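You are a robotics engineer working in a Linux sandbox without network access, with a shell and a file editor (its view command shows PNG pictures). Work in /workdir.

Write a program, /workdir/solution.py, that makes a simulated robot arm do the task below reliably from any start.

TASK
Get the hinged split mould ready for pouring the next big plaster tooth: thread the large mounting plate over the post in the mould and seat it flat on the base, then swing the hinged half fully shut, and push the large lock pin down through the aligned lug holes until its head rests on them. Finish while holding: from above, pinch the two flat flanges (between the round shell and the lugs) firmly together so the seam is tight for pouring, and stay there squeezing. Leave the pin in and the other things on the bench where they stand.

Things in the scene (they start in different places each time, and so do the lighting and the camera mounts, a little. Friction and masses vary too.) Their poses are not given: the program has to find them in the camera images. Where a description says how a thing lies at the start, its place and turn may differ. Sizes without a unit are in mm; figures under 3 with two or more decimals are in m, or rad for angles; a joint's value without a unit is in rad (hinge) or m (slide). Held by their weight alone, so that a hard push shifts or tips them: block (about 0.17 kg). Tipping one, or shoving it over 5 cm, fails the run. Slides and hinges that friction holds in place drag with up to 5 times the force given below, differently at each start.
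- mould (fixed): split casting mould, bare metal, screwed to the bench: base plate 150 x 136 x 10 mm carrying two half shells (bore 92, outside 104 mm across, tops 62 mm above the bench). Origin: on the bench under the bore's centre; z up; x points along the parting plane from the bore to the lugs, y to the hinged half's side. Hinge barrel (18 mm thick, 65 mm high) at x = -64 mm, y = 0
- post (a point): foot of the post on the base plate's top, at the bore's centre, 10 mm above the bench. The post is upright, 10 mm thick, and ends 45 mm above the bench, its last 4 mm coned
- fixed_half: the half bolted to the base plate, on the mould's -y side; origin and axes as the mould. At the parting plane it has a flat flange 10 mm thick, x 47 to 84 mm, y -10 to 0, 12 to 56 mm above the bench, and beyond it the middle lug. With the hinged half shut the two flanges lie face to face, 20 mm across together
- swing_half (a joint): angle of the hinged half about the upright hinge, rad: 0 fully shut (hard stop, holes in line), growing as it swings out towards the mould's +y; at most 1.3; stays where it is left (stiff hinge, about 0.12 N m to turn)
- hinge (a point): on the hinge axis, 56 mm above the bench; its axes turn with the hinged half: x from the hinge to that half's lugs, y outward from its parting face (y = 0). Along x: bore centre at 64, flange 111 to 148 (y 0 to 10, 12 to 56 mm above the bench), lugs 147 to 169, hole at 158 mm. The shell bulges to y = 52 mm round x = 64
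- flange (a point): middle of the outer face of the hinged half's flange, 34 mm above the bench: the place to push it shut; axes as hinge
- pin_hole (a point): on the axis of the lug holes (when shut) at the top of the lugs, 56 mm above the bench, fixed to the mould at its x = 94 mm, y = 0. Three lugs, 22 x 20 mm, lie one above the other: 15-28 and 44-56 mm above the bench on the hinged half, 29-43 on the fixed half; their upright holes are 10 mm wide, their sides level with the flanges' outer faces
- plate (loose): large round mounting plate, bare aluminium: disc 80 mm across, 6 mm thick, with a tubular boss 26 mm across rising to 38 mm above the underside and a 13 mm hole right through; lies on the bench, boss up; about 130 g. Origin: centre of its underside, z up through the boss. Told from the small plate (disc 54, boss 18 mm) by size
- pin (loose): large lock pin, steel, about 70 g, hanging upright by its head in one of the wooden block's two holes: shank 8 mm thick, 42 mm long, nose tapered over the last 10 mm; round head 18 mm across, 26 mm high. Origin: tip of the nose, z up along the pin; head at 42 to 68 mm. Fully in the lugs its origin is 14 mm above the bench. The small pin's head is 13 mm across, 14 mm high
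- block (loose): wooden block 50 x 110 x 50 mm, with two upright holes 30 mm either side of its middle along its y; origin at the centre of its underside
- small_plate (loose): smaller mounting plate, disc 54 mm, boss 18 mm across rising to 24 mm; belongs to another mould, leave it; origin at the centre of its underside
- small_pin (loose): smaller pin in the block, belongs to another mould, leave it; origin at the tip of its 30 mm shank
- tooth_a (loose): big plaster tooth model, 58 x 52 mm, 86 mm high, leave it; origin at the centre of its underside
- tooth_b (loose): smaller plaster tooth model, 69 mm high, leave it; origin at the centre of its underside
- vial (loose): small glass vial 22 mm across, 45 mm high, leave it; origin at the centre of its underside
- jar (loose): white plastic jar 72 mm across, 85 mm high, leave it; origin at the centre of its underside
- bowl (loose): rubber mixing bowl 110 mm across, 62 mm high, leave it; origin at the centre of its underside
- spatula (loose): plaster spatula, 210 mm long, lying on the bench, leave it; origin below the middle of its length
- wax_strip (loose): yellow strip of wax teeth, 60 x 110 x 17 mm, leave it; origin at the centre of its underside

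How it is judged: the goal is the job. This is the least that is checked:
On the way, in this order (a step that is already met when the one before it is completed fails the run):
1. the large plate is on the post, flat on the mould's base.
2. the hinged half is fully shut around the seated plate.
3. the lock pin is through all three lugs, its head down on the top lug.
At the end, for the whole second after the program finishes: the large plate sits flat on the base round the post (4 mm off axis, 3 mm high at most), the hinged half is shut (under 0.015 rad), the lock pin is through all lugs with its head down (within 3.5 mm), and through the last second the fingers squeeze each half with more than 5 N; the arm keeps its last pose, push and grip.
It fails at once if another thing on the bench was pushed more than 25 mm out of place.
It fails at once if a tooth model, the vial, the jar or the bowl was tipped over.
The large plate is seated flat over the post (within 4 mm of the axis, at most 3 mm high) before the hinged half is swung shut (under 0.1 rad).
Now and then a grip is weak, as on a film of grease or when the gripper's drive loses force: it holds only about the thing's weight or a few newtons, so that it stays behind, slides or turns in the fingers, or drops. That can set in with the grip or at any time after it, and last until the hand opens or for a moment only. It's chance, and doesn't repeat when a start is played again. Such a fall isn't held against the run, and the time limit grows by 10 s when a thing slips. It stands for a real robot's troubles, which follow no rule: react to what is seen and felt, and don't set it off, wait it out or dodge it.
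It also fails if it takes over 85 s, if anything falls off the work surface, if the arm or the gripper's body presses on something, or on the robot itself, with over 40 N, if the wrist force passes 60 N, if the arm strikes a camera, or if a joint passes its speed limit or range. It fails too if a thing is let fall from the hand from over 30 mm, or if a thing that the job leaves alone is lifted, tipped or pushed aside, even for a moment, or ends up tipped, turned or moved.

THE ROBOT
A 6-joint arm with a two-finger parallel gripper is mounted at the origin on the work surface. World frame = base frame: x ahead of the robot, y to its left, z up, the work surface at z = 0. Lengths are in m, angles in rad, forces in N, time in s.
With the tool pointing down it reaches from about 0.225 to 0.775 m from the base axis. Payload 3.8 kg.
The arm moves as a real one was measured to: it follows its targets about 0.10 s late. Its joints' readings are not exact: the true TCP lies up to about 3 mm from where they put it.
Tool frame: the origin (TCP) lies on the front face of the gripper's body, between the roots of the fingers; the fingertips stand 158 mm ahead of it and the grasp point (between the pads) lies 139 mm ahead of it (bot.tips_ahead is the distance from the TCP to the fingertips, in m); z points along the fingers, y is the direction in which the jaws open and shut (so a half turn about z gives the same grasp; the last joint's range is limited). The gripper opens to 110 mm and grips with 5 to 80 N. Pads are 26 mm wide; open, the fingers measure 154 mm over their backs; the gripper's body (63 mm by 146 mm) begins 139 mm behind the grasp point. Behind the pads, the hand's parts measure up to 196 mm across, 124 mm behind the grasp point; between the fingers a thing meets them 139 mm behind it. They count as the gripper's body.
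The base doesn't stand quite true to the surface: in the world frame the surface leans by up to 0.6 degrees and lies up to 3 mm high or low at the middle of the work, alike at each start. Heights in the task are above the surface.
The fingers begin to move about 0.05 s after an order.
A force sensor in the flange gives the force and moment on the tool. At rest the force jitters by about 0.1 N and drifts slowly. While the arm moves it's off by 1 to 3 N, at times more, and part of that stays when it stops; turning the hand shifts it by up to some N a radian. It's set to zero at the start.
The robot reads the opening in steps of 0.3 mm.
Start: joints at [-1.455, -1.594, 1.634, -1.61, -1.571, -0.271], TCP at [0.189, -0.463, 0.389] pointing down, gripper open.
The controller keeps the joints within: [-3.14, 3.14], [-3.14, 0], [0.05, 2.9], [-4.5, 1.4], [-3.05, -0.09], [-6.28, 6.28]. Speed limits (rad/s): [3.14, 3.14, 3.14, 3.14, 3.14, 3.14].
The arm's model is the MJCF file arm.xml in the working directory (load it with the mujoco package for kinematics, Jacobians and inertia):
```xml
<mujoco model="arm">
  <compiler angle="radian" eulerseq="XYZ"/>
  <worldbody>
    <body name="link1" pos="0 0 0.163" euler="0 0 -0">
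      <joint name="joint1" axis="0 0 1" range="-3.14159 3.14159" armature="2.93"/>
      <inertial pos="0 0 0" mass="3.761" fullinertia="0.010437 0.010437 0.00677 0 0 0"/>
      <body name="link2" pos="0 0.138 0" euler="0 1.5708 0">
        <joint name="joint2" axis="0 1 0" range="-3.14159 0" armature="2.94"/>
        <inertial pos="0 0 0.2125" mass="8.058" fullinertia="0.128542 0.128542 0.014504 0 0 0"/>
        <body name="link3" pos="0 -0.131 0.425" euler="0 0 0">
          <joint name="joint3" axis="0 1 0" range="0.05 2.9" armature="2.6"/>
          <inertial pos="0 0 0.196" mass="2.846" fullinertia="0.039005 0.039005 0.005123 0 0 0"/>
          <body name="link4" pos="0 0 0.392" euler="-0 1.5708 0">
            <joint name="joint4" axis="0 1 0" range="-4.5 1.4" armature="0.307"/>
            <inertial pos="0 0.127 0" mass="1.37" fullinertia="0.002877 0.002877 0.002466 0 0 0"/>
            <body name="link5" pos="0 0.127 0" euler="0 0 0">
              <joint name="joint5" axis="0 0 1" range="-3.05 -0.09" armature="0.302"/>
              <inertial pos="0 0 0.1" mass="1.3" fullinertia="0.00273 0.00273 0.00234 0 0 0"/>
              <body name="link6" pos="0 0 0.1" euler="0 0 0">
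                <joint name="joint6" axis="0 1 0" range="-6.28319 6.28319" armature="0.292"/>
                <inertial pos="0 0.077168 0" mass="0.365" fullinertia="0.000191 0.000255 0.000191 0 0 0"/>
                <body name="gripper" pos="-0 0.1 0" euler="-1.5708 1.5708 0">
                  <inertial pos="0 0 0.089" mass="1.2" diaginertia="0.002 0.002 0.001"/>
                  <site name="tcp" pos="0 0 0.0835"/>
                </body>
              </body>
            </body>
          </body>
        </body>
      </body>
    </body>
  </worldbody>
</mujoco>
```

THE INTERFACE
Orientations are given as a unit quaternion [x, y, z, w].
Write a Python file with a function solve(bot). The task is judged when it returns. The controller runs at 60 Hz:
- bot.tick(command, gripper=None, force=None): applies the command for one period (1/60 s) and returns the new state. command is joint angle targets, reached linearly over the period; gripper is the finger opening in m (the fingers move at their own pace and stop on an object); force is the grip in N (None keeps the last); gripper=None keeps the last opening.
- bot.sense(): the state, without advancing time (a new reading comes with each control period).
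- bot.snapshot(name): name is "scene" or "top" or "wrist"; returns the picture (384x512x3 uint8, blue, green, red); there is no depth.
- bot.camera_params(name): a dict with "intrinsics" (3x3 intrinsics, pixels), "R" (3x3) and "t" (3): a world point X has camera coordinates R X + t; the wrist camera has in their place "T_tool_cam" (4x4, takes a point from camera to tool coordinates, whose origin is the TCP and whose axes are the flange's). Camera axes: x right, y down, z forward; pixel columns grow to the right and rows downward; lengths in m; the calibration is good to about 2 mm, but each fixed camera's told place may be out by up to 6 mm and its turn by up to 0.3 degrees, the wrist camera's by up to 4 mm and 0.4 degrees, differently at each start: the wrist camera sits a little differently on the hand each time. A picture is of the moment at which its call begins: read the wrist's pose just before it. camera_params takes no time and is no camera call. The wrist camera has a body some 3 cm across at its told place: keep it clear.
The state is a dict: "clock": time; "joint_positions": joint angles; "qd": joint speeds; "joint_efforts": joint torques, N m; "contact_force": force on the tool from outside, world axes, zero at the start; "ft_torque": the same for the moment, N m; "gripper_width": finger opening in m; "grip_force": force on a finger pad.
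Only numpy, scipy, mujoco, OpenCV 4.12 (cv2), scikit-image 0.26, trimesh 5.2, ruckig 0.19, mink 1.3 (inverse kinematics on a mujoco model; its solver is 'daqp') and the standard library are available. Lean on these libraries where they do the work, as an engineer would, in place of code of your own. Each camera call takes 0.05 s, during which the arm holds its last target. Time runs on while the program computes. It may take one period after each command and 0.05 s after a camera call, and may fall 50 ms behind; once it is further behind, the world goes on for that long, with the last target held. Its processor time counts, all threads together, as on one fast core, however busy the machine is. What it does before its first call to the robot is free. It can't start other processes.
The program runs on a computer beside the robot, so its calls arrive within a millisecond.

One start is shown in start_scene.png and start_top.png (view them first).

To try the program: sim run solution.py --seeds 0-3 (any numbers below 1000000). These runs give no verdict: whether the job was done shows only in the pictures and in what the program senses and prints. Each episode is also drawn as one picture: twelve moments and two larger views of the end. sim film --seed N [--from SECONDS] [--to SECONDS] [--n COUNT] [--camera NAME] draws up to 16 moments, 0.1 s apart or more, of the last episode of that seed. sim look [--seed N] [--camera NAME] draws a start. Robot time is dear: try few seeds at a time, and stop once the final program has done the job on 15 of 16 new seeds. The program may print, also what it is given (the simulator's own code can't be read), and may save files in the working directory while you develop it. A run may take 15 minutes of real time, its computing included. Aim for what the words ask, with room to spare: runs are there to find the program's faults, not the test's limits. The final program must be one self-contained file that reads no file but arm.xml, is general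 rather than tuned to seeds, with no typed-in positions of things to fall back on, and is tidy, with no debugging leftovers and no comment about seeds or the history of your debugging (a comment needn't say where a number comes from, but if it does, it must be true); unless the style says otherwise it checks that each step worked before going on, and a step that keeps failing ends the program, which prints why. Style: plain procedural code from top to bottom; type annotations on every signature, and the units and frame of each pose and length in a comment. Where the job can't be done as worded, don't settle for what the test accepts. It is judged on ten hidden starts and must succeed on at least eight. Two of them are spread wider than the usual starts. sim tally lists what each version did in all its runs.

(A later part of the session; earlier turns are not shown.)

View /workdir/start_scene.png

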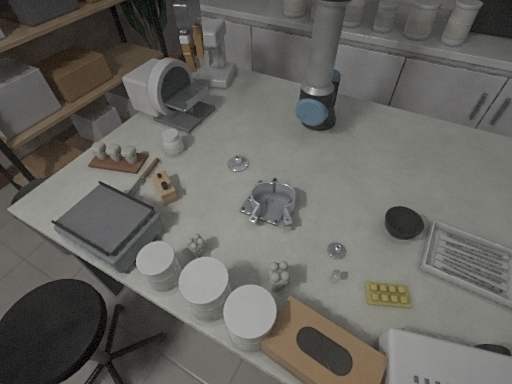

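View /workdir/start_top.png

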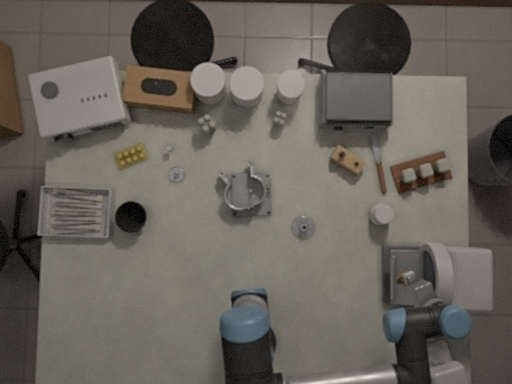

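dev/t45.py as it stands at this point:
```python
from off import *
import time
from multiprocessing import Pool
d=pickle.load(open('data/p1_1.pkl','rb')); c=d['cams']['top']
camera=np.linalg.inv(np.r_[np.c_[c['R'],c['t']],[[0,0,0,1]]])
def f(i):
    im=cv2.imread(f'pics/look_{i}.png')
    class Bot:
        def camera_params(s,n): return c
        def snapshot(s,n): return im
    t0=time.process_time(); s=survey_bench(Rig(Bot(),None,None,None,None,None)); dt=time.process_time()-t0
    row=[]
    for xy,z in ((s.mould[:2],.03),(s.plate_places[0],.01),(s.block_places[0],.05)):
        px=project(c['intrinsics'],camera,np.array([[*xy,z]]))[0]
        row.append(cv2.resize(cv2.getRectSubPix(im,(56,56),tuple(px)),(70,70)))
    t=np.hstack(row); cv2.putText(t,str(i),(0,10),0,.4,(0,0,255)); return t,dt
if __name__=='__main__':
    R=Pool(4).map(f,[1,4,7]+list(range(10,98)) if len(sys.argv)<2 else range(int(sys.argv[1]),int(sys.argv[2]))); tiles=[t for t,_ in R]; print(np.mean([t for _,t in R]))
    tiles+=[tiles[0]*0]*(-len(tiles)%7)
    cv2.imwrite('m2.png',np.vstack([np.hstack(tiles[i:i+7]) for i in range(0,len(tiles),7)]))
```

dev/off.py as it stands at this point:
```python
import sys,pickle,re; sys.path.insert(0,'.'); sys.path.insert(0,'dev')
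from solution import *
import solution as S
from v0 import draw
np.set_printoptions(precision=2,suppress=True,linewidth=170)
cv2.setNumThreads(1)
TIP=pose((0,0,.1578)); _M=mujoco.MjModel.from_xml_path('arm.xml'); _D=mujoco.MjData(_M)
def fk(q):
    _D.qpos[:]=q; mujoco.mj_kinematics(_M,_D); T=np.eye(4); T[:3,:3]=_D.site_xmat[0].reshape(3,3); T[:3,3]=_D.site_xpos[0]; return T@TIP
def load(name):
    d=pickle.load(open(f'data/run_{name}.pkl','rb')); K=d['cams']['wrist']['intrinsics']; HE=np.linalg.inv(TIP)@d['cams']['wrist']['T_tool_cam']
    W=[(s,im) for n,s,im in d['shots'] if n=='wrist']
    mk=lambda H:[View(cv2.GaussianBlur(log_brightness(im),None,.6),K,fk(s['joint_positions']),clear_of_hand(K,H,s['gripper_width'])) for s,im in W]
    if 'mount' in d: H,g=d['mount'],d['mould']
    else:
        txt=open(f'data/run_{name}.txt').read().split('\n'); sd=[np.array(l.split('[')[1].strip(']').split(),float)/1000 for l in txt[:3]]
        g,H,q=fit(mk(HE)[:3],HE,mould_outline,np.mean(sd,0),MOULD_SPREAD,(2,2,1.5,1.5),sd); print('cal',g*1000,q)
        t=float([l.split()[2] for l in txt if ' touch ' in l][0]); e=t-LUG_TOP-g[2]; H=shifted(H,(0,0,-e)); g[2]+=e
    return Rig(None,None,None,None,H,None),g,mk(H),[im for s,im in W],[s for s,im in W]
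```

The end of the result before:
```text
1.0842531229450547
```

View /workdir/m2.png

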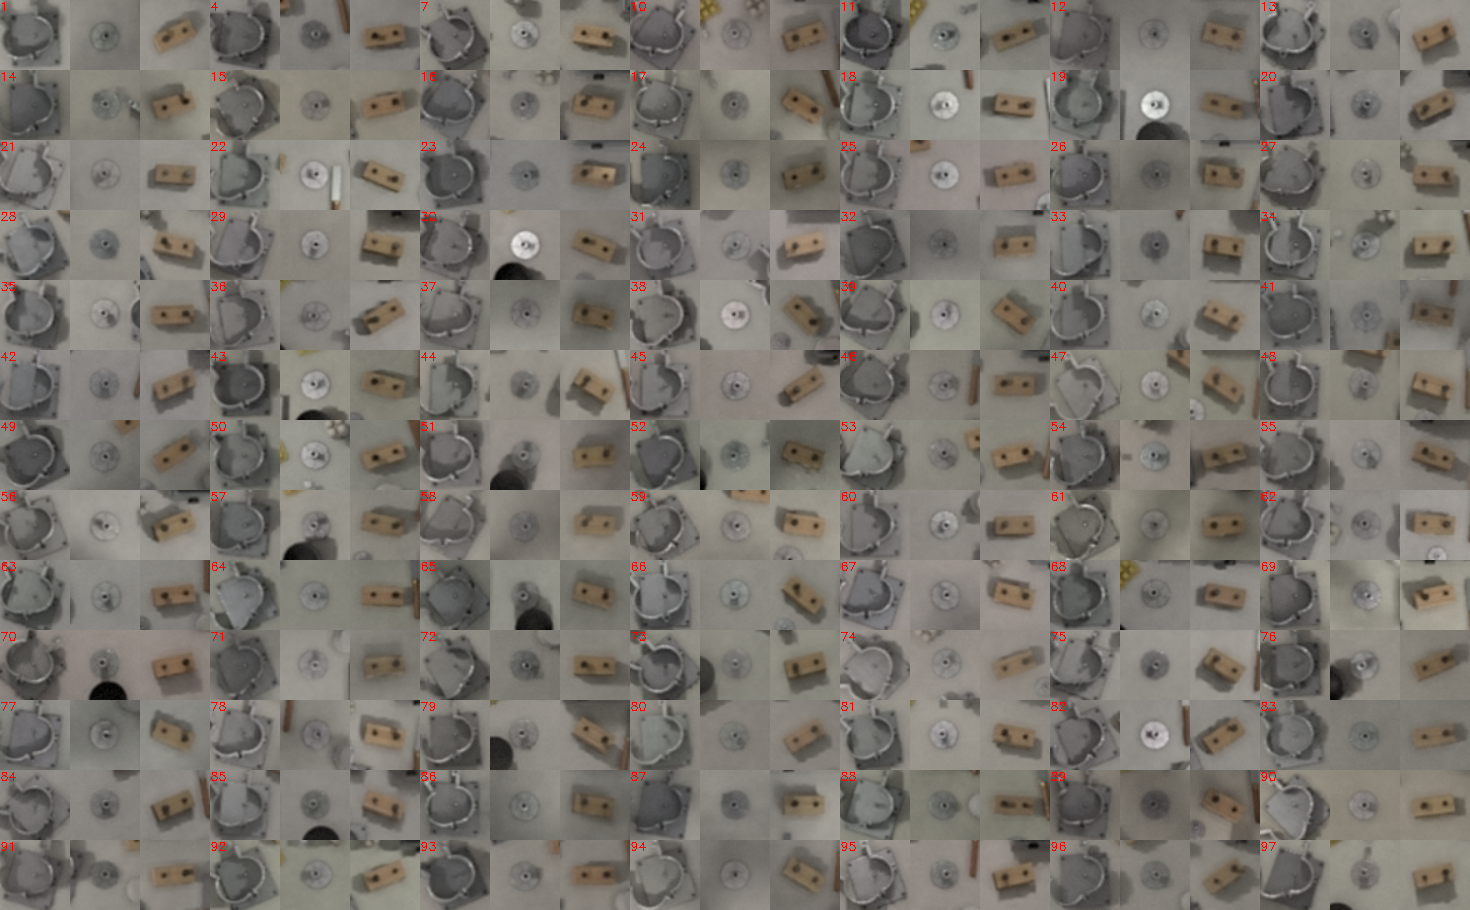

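```bash
cd /workdir; for s in $(seq 500 569); do sim look --seed $s --camera top >/dev/null 2>&1; done; python dev/t45.py 98 168; md5sum solution.py; sim run solution.py --seeds 111 2>&1 | tail
```

View /workdir/m2.png

```text
1.1173451432
07299888bb879fc54c3594c8e0ac088b  solution.py
seed 111: ran (46.1 s, 1.7 s of it while the program computed)
  peaks (forces smoothed over 0.04 s; joint_speed as a share of its limit): {'wrist_N': 28.47, 'joint_speed': 0.62}
  printed:
    plate seated at 21.9 s
    mould shut (-0.002 rad) at 28.6 s
    pin home at 41.6 s
    seam: 40 N across 17.8 mm, 0.6 N uneven
    holding the seam at 44.8 s
seed 111 drawn, picture: /workdir/pics/film_54_111.png
1 run
```

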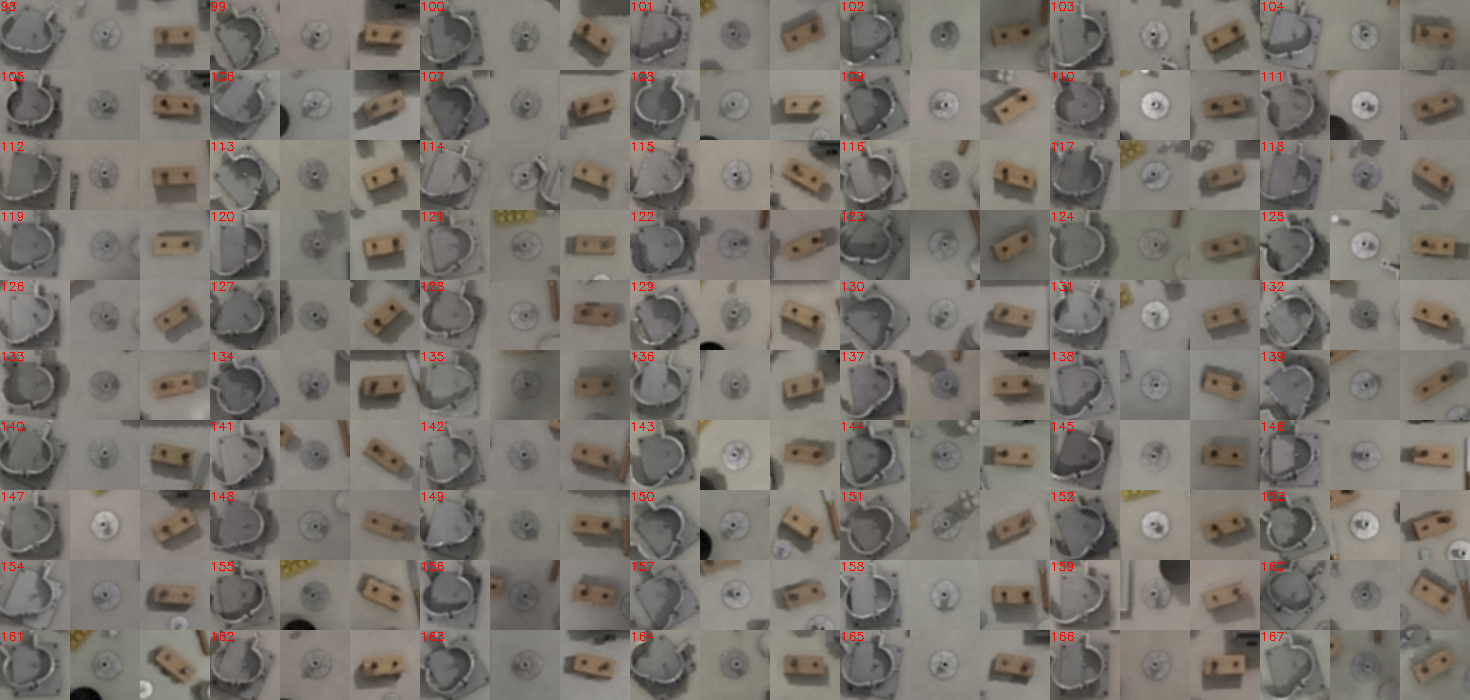

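```bash
cd /workdir; sim run solution.py --seeds 514-517 2>&1 | grep -v drawn; sim run solution.py --seeds 510-513 2>&1 | grep -v drawn
```

```text
seed 514: ran (45.88 s, 1.43 s of it while the program computed)
  peaks (forces smoothed over 0.04 s; joint_speed as a share of its limit): {'wrist_N': 26.36, 'joint_speed': 0.61}
  printed:
    plate seated at 21.1 s
    mould shut (-0.003 rad) at 27.8 s
    pin home at 41.4 s
    seam: 40 N across 17.8 mm, 0.7 N uneven
    holding the seam at 44.6 s
seed 515: ran (47.73 s, 1.44 s of it while the program computed)
  peaks (forces smoothed over 0.04 s; joint_speed as a share of its limit): {'wrist_N': 26.63, 'joint_speed': 0.62}
  printed:
    plate seated at 22.9 s
    mould shut (-0.004 rad) at 29.8 s
    pin home at 43.5 s
    seam: 40 N across 17.8 mm, 1.5 N uneven
    holding the seam at 46.4 s
seed 516: ran (46.23 s, 1.57 s of it while the program computed)
  peaks (forces smoothed over 0.04 s; joint_speed as a share of its limit): {'wrist_N': 25.74, 'joint_speed': 0.61}
  printed:
    plate seated at 21.8 s
    mould shut (0.001 rad) at 28.6 s
    pin home at 41.8 s
    seam: 40 N across 17.8 mm, 0.2 N uneven
    holding the seam at 44.9 s
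seed 517: ran (46.56 s, 1.57 s of it while the program computed)
  peaks (forces smoothed over 0.04 s; joint_speed as a share of its limit): {'wrist_N': 26.99, 'joint_speed': 0.61}
  printed:
    plate seated at 22.5 s
    mould shut (-0.002 rad) at 29.6 s
    pin home at 42.4 s
    seam: 40 N across 17.8 mm, 0.5 N uneven
    holding the seam at 45.3 s
4 run
seed 510: ran (45.55 s, 1.38 s of it while the program computed)
  peaks (forces smoothed over 0.04 s; joint_speed as a share of its limit): {'wrist_N': 27.58, 'joint_speed': 0.61}
  printed:
    plate seated at 22.5 s
    mould shut (-0.002 rad) at 28.2 s
    pin home at 41.4 s
    seam: 40 N across 17.8 mm, 1.4 N uneven
    holding the seam at 44.2 s
seed 511: ran (46.59 s, 1.44 s of it while the program computed)
  peaks (forces smoothed over 0.04 s; joint_speed as a share of its limit): {'wrist_N': 29.62, 'joint_speed': 0.62}
  printed:
    plate seated at 22.6 s
    mould shut (-0.003 rad) at 29.1 s
    pin home at 42.4 s
    seam: 40 N across 17.8 mm, 0.9 N uneven
    holding the seam at 45.3 s
seed 512: ran (47.5 s, 1.43 s of it while the program computed)
  peaks (forces smoothed over 0.04 s; joint_speed as a share of its limit): {'wrist_N': 22.3, 'joint_speed': 0.61}
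  printed:
    plate seated at 23.3 s
    mould shut (0.000 rad) at 29.5 s
    pin home at 43.3 s
    seam: 40 N across 17.8 mm, 0.7 N uneven
    holding the seam at 46.2 s
seed 513: ran (45.95 s, 1.7 s of it while the program computed)
  peaks (forces smoothed over 0.04 s; joint_speed as a share of its limit): {'wrist_N': 29.36, 'joint_speed': 0.63}
  printed:
    plate seated at 22.4 s
    mould shut (-0.000 rad) at 28.3 s
    pin home at 41.5 s
    seam: 40 N across 17.8 mm, 0.6 N uneven
    holding the seam at 44.6 s
4 run
```

```bash
cd /workdir; sim run solution.py --seeds 518-521 2>&1 | grep -v drawn; sim run solution.py --seeds 522-525 2>&1 | grep -v drawn; ls pics | grep -E "film_.*_5[12][0-9]"
```

```text
seed 518: ran (47.01 s, 1.31 s of it while the program computed)
  peaks (forces smoothed over 0.04 s; joint_speed as a share of its limit): {'wrist_N': 26.76, 'joint_speed': 0.62}
  printed:
    plate seated at 22.6 s
    mould shut (0.003 rad) at 28.7 s
    pin home at 42.5 s
    seam: 40 N across 17.8 mm, 1.2 N uneven
    holding the seam at 45.7 s
seed 519: ran (45.33 s, 1.41 s of it while the program computed)
  peaks (forces smoothed over 0.04 s; joint_speed as a share of its limit): {'wrist_N': 26.04, 'joint_speed': 0.61}
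  printed:
    plate seated at 22.2 s
    mould shut (-0.002 rad) at 28.3 s
    pin home at 41.1 s
    seam: 40 N across 17.8 mm, 0.6 N uneven
    holding the seam at 44.0 s
seed 520: ran (47.28 s, 1.47 s of it while the program computed)
  peaks (forces smoothed over 0.04 s; joint_speed as a share of its limit): {'wrist_N': 26.74, 'joint_speed': 0.61}
  printed:
    plate seated at 21.9 s
    mould shut (0.001 rad) at 28.8 s
    pin home at 42.8 s
    seam: 40 N across 17.8 mm, 0.3 N uneven
    holding the seam at 46.0 s
seed 521: ran (46.33 s, 1.5 s of it while the program computed)
  peaks (forces smoothed over 0.04 s; joint_speed as a share of its limit): {'wrist_N': 26.6, 'joint_speed': 0.62}
  printed:
    plate seated at 21.8 s
    mould shut (-0.000 rad) at 28.6 s
    pin home at 42.1 s
    seam: 40 N across 17.8 mm, 1.0 N uneven
    holding the seam at 45.0 s
4 run
seed 522: ran (47.58 s, 1.5 s of it while the program computed)
  peaks (forces smoothed over 0.04 s; joint_speed as a share of its limit): {'wrist_N': 25.08, 'joint_speed': 0.61}
  printed:
    plate seated at 23.0 s
    mould shut (-0.002 rad) at 30.0 s
    pin home at 43.1 s
    seam: 40 N across 17.8 mm, 0.9 N uneven
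    holding the seam at 46.3 s
seed 523: ran (47.36 s, 1.44 s of it while the program computed)
  peaks (forces smoothed over 0.04 s; joint_speed as a share of its limit): {'wrist_N': 27.13, 'joint_speed': 0.62}
  printed:
    plate seated at 22.0 s
    mould shut (-0.000 rad) at 28.6 s
    pin home at 42.9 s
    seam: 40 N across 17.8 mm, 0.7 N uneven
    holding the seam at 46.1 s
seed 524: ran (46.87 s, 1.7 s of it while the program computed)
  peaks (forces smoothed over 0.04 s; joint_speed as a share of its limit): {'wrist_N': 27.34, 'joint_speed': 0.63}
  printed:
    plate seated at 22.4 s
    mould shut (-0.004 rad) at 29.1 s
    pin home at 42.7 s
    seam: 40 N across 17.8 mm, 0.9 N uneven
    holding the seam at 45.6 s
seed 525: ran (47.03 s, 1.48 s of it while the program computed)
  peaks (forces smoothed over 0.04 s; joint_speed as a share of its limit): {'wrist_N': 25.23, 'joint_speed': 0.61}
  printed:
    plate seated at 22.7 s
    mould shut (-0.002 rad) at 29.2 s
    pin home at 42.8 s
    seam: 40 N across 17.8 mm, 1.2 N uneven
    holding the seam at 45.7 s
4 run
film_58_514.png
film_58_515.png
film_58_516.png
film_58_517.png
film_62_510.png
film_62_511.png
film_62_512.png
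film_62_513.png
film_66_518.png
film_66_519.png
film_66_520.png
film_66_521.png
film_70_522.png
film_70_523.png
film_70_524.png
film_70_525.png
```

```bash
cd /workdir; python - <<'E'
import cv2,glob,numpy as np
F=[glob.glob(f'pics/film_*_{s}.png')[0] for s in range(510,526)]
W=[];T=[]
for s,f in zip(range(510,526),F):
    im=cv2.imread(f); w=cv2.resize(im[830:1125,150:500],None,fx=1.1,fy=1.1); cv2.putText(w,str(s),(4,16),0,.6,(0,0,255),2); W.append(w)
    t=cv2.resize(np.hstack([im[60:215,20:290],im[510:665,920:1190]]),None,fx=.95,fy=.95); cv2.putText(t,str(s),(4,16),0,.6,(0,0,255),2); T.append(t)
cv2.imwrite('m.png',np.vstack([np.hstack(W[i:i+4]) for i in range(0,16,4)]))
T+=[T[0]*0]*2
cv2.imwrite('m2.png',np.vstack([np.hstack(T[i:i+3]) for i in range(0,18,3)]))
E
sim tally | tail -40; md5sum solution.py; python - <<'E'
import ast,re
src=open('/workdir/solution.py').read(); t=ast.parse(src)
for n in ast.walk(t):
    if isinstance(n,ast.FunctionDef) and (n.returns is None or any(a.annotation is None for a in n.args.args)): print('unannotated',n.name)
names=[n.name for n in t.body if isinstance(n,(ast.FunctionDef,ast.ClassDef))]+[x.id for n in t.body if isinstance(n,ast.Assign) for x in n.targets if isinstance(x,ast.Name)]
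print('unused',[n for n in names if len(re.findall(r'\b'+n+r'\b',src))<2], 'lines',src.count('\n'), 'seed' in src.lower(), re.findall(r'open\(|imread|from_xml_path\(.*?\)',src))
E
```

View /workdir/m.png

View /workdir/m2.png

```text
versions 1-4: 6 runs
version 5, dev/try1.py: 4 runs, on seeds 5-8; peak wrist force 24 N, highest fall 0 mm, largest shift of a thing to be left alone 0 mm
version 6, dev/try2.py: 4 runs, on seeds 8-11; peak wrist force 30 N, highest fall 80 mm, largest shift of a thing to be left alone 0 mm
version 7, dev/try2.py: 4 runs, on seeds 12-15; peak wrist force 62 N, highest fall 74 mm, largest shift of a thing to be left alone 0 mm
version 8, dev/try2.py: 4 runs, on seeds 15,25,44-45; peak wrist force 27 N, highest fall 52 mm, largest shift of a thing to be left alone 0 mm
version 9, dev/try2.py: 3 runs, on seeds 15,44-45; peak wrist force 27 N, highest fall 50 mm, largest shift of a thing to be left alone 0 mm
version 10, dev/try2.py: 3 runs, on seeds 9,16-17; peak wrist force 31 N, highest fall 224 mm, largest shift of a thing to be left alone 1 mm
version 11, dev/try2.py: 2 runs, on seeds 9,16; peak wrist force 30 N, highest fall 70 mm, largest shift of a thing to be left alone 0 mm
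version 12, dev/try2.py: 2 runs, on seeds 9,16; peak wrist force 30 N, highest fall 70 mm, largest shift of a thing to be left alone 0 mm
version 13, dev/try2.py: 4 runs, on seeds 9,16-18; peak wrist force 26 N, highest fall 80 mm, largest shift of a thing to be left alone 3 mm
version 14, solution.py: 16 runs, on seeds 100-115; peak wrist force 31 N, highest fall 0 mm, largest shift of a thing to be left alone 0 mm
version 15, dev/try1.py: 1 runs, on seeds 111; peak wrist force 11 N, highest fall 0 mm, largest shift of a thing to be left alone 0 mm
version 16, solution.py as it stands: 17 runs, on seeds 111,510-525; peak wrist force 30 N, highest fall 0 mm, largest shift of a thing to be left alone 0 mm
07299888bb879fc54c3594c8e0ac088b  solution.py
unused [] lines 1155 False ['from_xml_path("arm.xml")']
```

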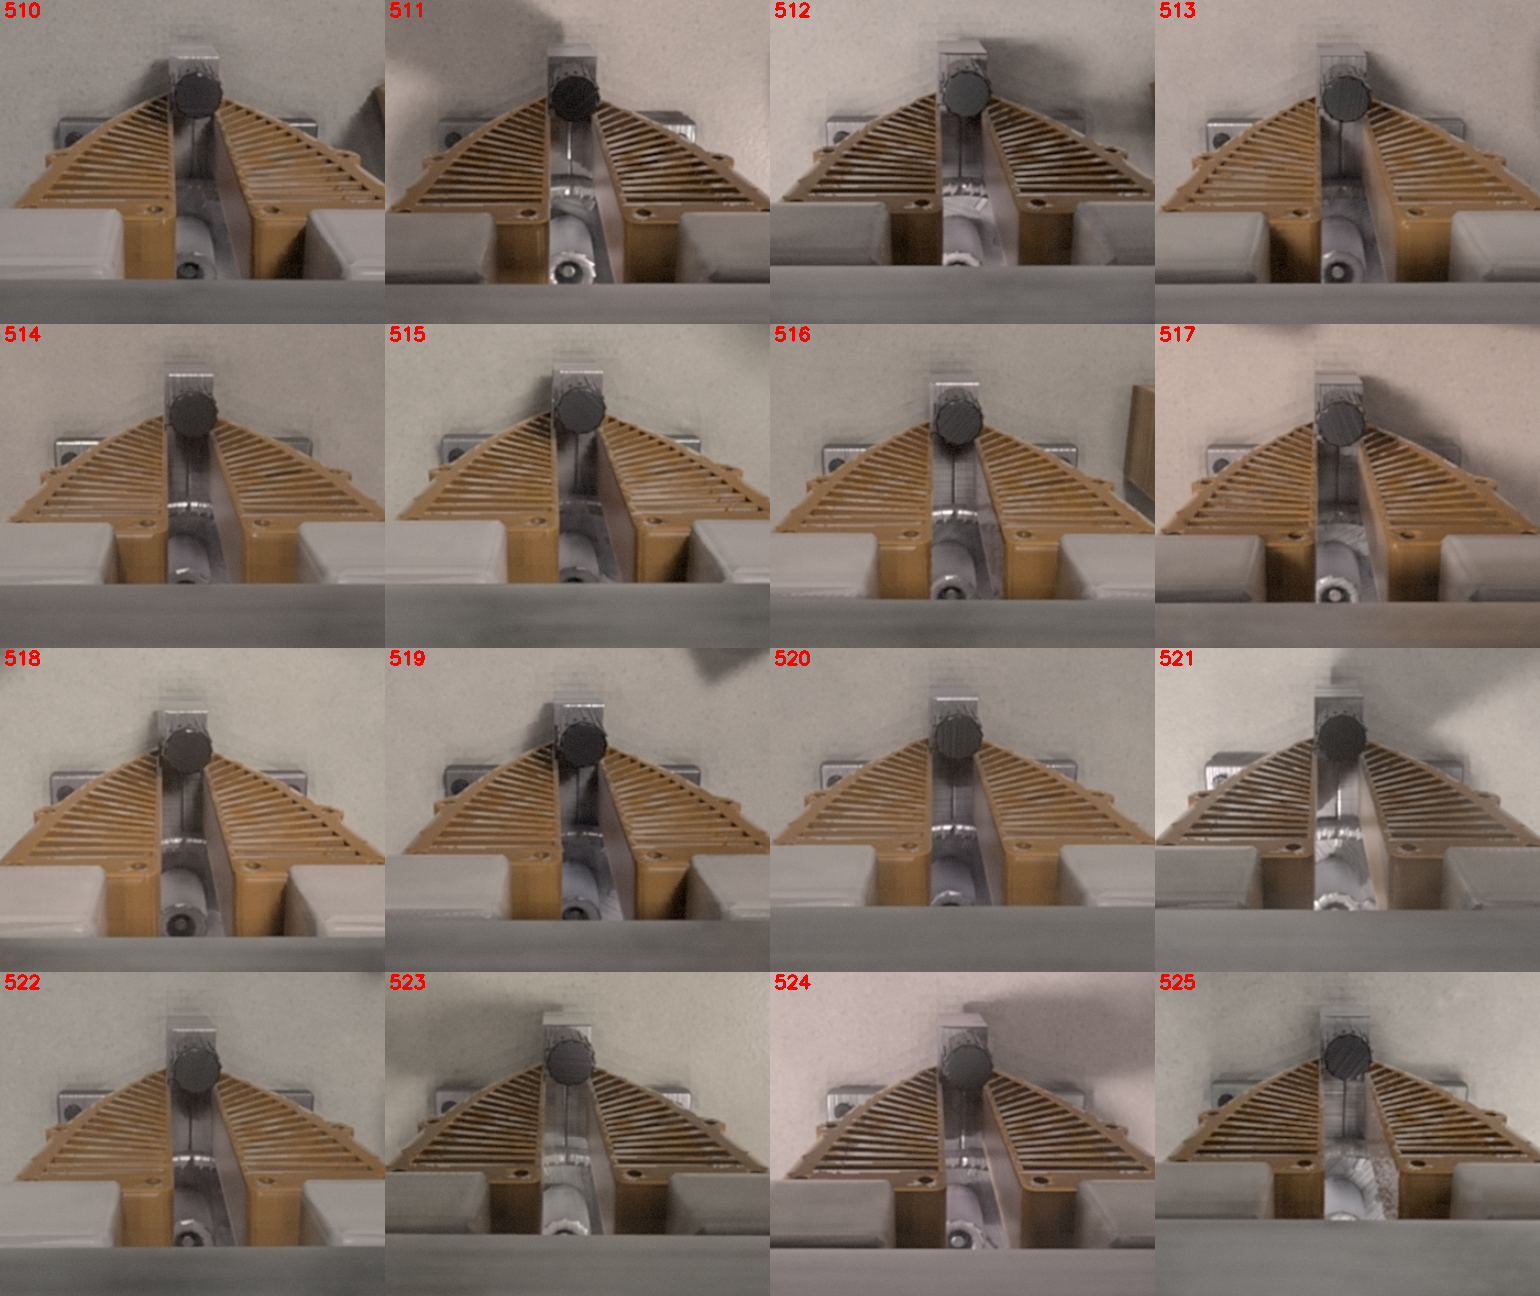

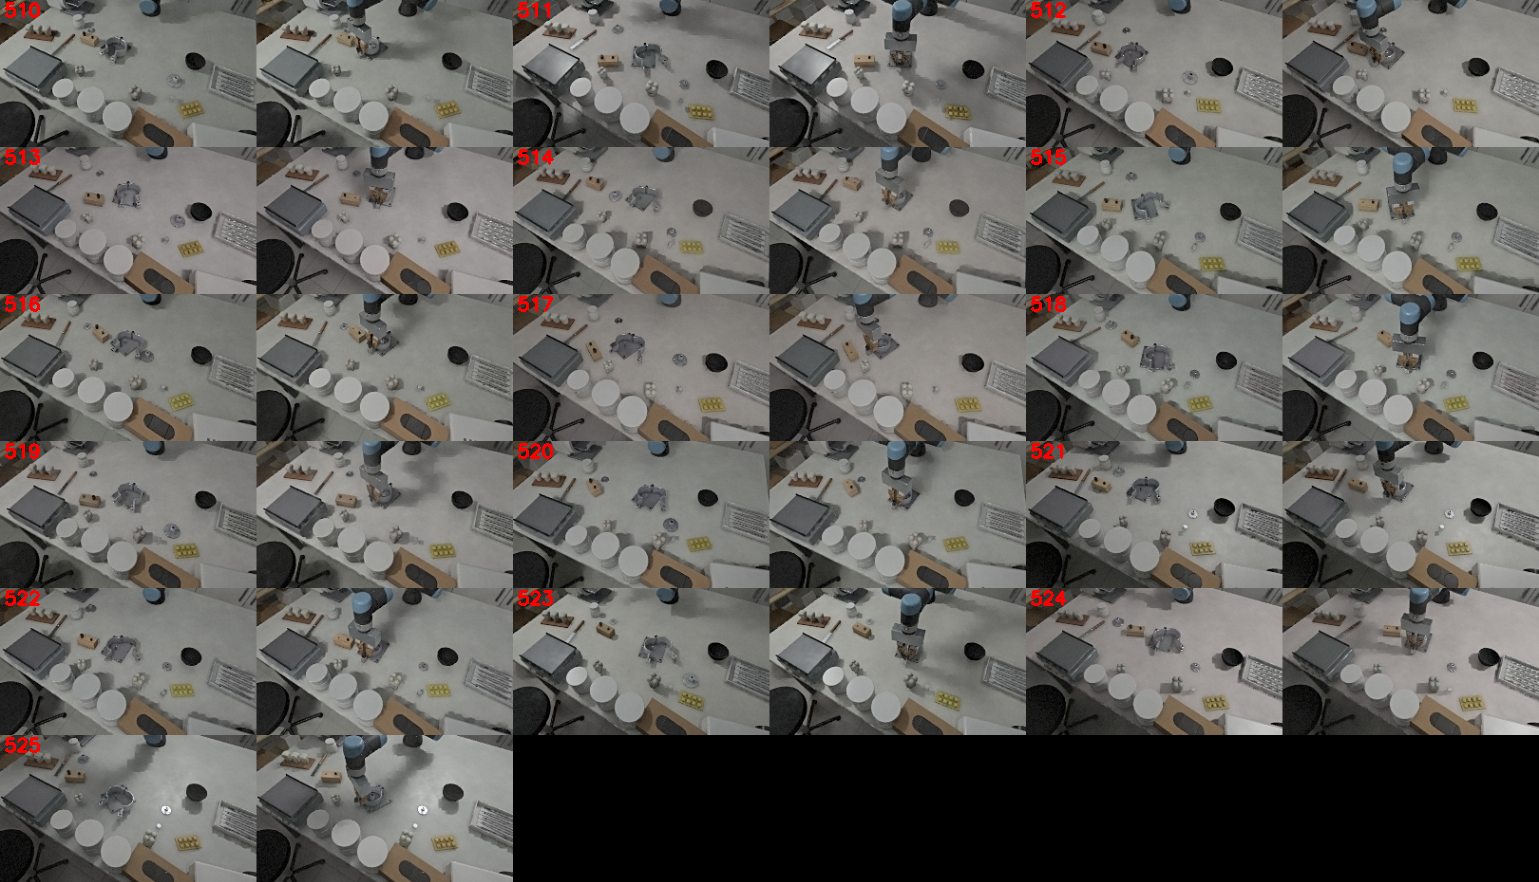

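```bash
cd /workdir; grep -v -e darkness -e support data/run_223574724.txt | tail -34; ls pics | grep -E "film_2[0-9]_(9|16|17)\."; cat dev/trace.py; python dev/trace.py data/run_223574724.pkl 15 32 40 | head -40
```

```text
20.74 set_fingers ((0.04,), 40.0, 0.0)
21.98 match_mould [568.6   2.9   1.4  -3.   -5.  159.5 629.4]
24.38 press (np.float64(77.6), None, array([580.7, 106.6,  39.1])) v=0.09 lim=8.0 peak=1.9
26.34 press (12.0, array([-1.5, 14.5,  1.1]), array([634.8,  34. ,  39.1])) v=0.012 lim=14.0 peak=15.1
27.98 match_mould [568.4   2.7   0.7  -2.3  -5.1 158.6  -0.8]
31.18 press (np.float64(40.5), None, array([ 667. , -243.7,   84.2])) v=0.2 lim=8.0 peak=4.2
32.17 press (np.float64(28.0), None, array([ 667. , -243.7,   56.2])) v=0.05 lim=8.0 peak=2.0
32.52 set_fingers ((0.0, 10.0), 15.5, 10.0)
32.72 set_fingers ((0.0, 30.0), 14.7, 30.0)
36.33 press (np.float64(23.0), None, array([660.9,  17.6, 107.1])) v=0.035 lim=5.0 peak=1.1
42.49 press (np.float64(92.9), None, array([660.9, 111.6,  17.1])) v=0.15 lim=8.0 peak=3.1
43.41 press (16.0, None, array([660.9, 111.6,   1.1])) v=0.03 lim=4.0 peak=1.4
43.74 set_fingers ((0.0, 10.0), 15.7, 10.0)
43.94 set_fingers ((0.0, 30.0), 15.0, 30.0)
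48.14 press (np.float64(109.9), None, array([368.2, 165.6,  15.1])) v=0.15 lim=8.0 peak=2.9
48.98 press (18.0, array([-4.7, -1.5, 21.2]), array([368.2, 165.6,   1.2])) v=0.03 lim=4.0 peak=24.6
49.42 set_fingers ((0.034,), 33.8, 0.0)
51.44 press (np.float64(18.0), None, array([366.5, 163.1,  18.1])) v=0.15 lim=8.0 peak=2.2
52.23 press (12.0, None, array([366.5, 163.1,   6.1])) v=0.03 lim=4.0 peak=2.3
52.91 set_fingers ((0.0, 10.0), 15.7, 11.1)
53.11 set_fingers ((0.0, 30.0), 15.0, 31.0)
58.16 press (np.float64(23.0), None, array([663.3,  20.9, 109.1])) v=0.035 lim=5.0 peak=1.7
59.06 press (np.float64(11.0), None, array([663.3,  20.9,  98.1])) v=0.015 lim=5.0 peak=1.8
60.11 press (np.float64(30.0), None, array([663.3,  20.9,  68.1])) v=0.035 lim=5.0 peak=2.5
60.67 press (np.float64(7.0), array([-3.5, -2.5,  4.2]), array([663.3,  20.9,  63.1])) v=0.012 lim=5.0 peak=6.8
61.11 press (np.float64(2.2), array([ 0.2, -0.3,  5.1]), array([662.7,  20.5,  62.8])) v=0.012 lim=5.0 peak=5.7
61.41 set_fingers ((0.036,), 35.9, 1.2)
63.24 set_fingers ((0.0, 20.0), 0.5, 0.0)
64.44 press (np.float64(22.7), array([-1.7,  1. ,  8.9]), array([660.9,  17.6,  80.7])) v=0.015 lim=8.0 peak=10.1
64.44 touch 0.08293287531243004
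65.04 set_fingers ((0.04,), 39.7, 0.0)
66.71 press (np.float64(67.6), None, array([635.2,  13.5,  21.1])) v=0.09 lim=8.0 peak=2.5
67.09 set_fingers ((0.0, 12.0), 19.3, 12.0)
67.69 set_fingers ((0.0, 40.0), 17.8, 40.0)
film_28_16.png
film_28_17.png
film_28_9.png
import pickle,sys,numpy as np,mujoco
np.set_printoptions(precision=2,suppress=True,linewidth=170,floatmode='fixed')
M=mujoco.MjModel.from_xml_path('arm.xml'); D=mujoco.MjData(M)
def fk(q):
    D.qpos[:]=q; mujoco.mj_kinematics(M,D); return (D.site_xpos[0]+D.site_xmat[0].reshape(3,3)[:,2]*.1578)*1000
d=pickle.load(open(sys.argv[1],'rb')); step=int(sys.argv[2]); R=[float(x) for x in sys.argv[3:]]
for a,b in zip(R[::2],R[1::2]):
    for q,g,f,s in [l for l in d['log'] if a<=l[3]['clock']<=b][::step]:
        p=fk(s['joint_positions']); print(f"{s['clock']:.2f}",p,fk(q)-p,s['contact_force'],s['ft_torque'],f"{s['gripper_width']*1000:.1f} {s['grip_force']:.1f}")
    print()
32.00 [ 666.97 -243.73   60.63] [ 0.00  0.00 -4.07] [-2.38 -2.29  0.69] [ 0.12 -0.11  0.09] 36.1 0.0
32.25 [ 666.96 -243.71   56.15] [ 0.02 -0.02  0.01] [-2.00 -2.41  0.85] [ 0.13 -0.08  0.05] 36.1 0.0
32.50 [ 666.96 -243.73   56.15] [0.01 0.01 0.01] [-2.07 -2.30  1.37] [ 0.14 -0.10  0.06] 15.5 10.0
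32.75 [ 666.96 -243.72   56.14] [ 0.01 -0.01  0.13] [-2.24 -2.40  1.04] [ 0.15 -0.10  0.07] 14.7 30.0
33.00 [ 666.86 -243.66   65.90] [ 0.11 -0.06  7.44] [-2.34 -3.37 -0.49] [ 0.13 -0.08  0.05] 14.7 30.0
33.25 [ 666.94 -243.71   85.92] [ 0.03 -0.01  7.42] [-1.06 -2.13 -0.86] [ 0.12 -0.07  0.04] 14.7 30.0
33.50 [ 667.10 -243.77  100.87] [-0.12  0.05  1.93] [-2.18 -2.87 -0.48] [ 0.13 -0.11  0.07] 14.7 30.0
33.75 [ 666.89 -243.68  127.13] [ 0.08 -0.05 15.03] [-1.20 -1.30 -0.01] [ 0.13 -0.06  0.03] 14.7 30.0
34.00 [ 667.03 -242.99  146.04] [-0.20  5.72  0.09] [-1.42 -3.91 -0.10] [-0.11 -0.07  0.06] 14.7 30.0
34.25 [ 665.91 -196.14  145.85] [-0.84 34.75  0.28] [-2.52 -4.34  0.61] [-0.14 -0.10  0.05] 14.7 30.0
34.50 [663.90 -97.99 146.08] [-1.16 36.57  0.05] [-2.88 -2.37  0.53] [ 0.11 -0.08  0.05] 14.7 30.0
34.75 [661.69  -6.68 146.23] [-0.66 18.90 -0.10] [-2.24  0.66  1.89] [ 0.54 -0.06  0.07] 21.4 0.0
35.00 [660.99  17.56 145.79] [-0.08  0.06 -3.82] [-2.17 -2.20  1.65] [ 0.16 -0.10  0.05] 3.4 0.0
35.25 [660.75  17.65 130.94] [ 0.16 -0.03 -0.81] [-2.13 -2.84  0.12] [ 0.13 -0.09  0.03] 0.5 0.0
35.50 [660.91  17.61 130.12] [-0.00  0.01 -0.01] [-2.46 -2.16  0.83] [ 0.14 -0.08  0.06] 0.5 0.0
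35.75 [660.95  17.62 125.59] [-0.04  0.00 -3.21] [-2.14 -2.01  0.79] [ 0.14 -0.10  0.07] 0.5 0.0
36.00 [660.92  17.61 116.84] [-0.01  0.00 -3.21] [-2.30 -3.02  0.92] [ 0.15 -0.10  0.07] 0.5 0.0
36.25 [660.86  17.62 108.33] [ 0.05 -0.01 -1.20] [-2.80 -2.59  0.26] [ 0.11 -0.11  0.08] 0.5 0.0
36.50 [660.68  17.65 109.17] [ 0.23 -0.03  7.47] [-2.66 -2.21 -0.62] [ 0.09 -0.12  0.10] 0.5 0.0
36.75 [661.09  17.58 124.78] [-0.97 -0.09 -0.04] [-1.49 -1.40  0.62] [ 0.12 -0.11  0.06] 5.2 0.0
37.00 [638.72  13.99 117.73] [-15.67  -2.43  -4.93] [-1.81 -1.58 -0.01] [ 0.11 -0.09  0.05] 98.6 0.0
37.25 [616.83  10.56 110.97] [-0.36 -0.05 -0.29] [-2.01 -1.44  1.12] [ 0.10 -0.04  0.04] 109.9 0.0
37.55 [616.34  10.53 111.42] [ 0.14 -0.02  4.85] [-1.03 -1.82  0.58] [ 0.14 -0.05  0.02] 109.9 0.0
37.80 [616.66  10.47 124.69] [-0.18  0.03  1.15] [-1.83 -1.98  0.61] [ 0.14 -0.11  0.07] 109.9 0.0
38.05 [616.31  10.41 149.29] [ 0.19 -0.12 19.22] [-2.43 -2.01 -0.24] [ 0.09 -0.08  0.04] 109.9 0.0
38.30 [616.77  10.20 179.37] [-0.27  0.04  0.32] [-2.20 -2.63  2.21] [ 0.15 -0.11  0.08] 109.9 0.0
38.94 [616.51  10.27 179.67] [-0.00  0.63 -0.49] [-2.61 -2.35  0.89] [ 0.11 -0.11  0.08] 109.9 0.0
39.19 [617.13  31.39 163.73] [ -0.31  22.52 -17.08] [-1.56 -3.20  2.16] [-0.17 -0.10  0.06] 109.9 0.0
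39.44 [616.92  90.38 118.94] [ 0.24 10.67 -7.94] [-1.84 -0.50 -1.11] [ 0.44 -0.08  0.05] 109.9 0.0
39.69 [617.08 102.39 109.97] [ 0.09 -0.01  0.03] [-2.10 -2.51  0.93] [ 0.14 -0.11  0.05] 109.9 0.0
```

```bash
cd /workdir; python - <<'E'
import pickle,numpy as np,sys
sys.path.insert(0,'dev')
from off import fk
for n in ('223534479','223530756','223574724'):
    d=pickle.load(open(f'data/run_{n}.pkl','rb')); L=[l[3] for l in d['log'] if l[3]['clock']>33.3]
    f=[np.linalg.norm(s['contact_force']) for s in L]; z=[fk(s['joint_positions'])[2,3] for s in L if s['grip_force']>1]
    print(n,'peak F',round(max(f),1),'at',round(L[int(np.argmax(f))]['clock'],1),'highest fingertip while gripping',round(max(z),3))
E
```

```text
223534479 peak F 9.1 at 36.0 highest fingertip while gripping 0.146
223530756 peak F 7.9 at 40.0 highest fingertip while gripping 0.146
223574724 peak F 26.6 at 49.0 highest fingertip while gripping 0.146
```

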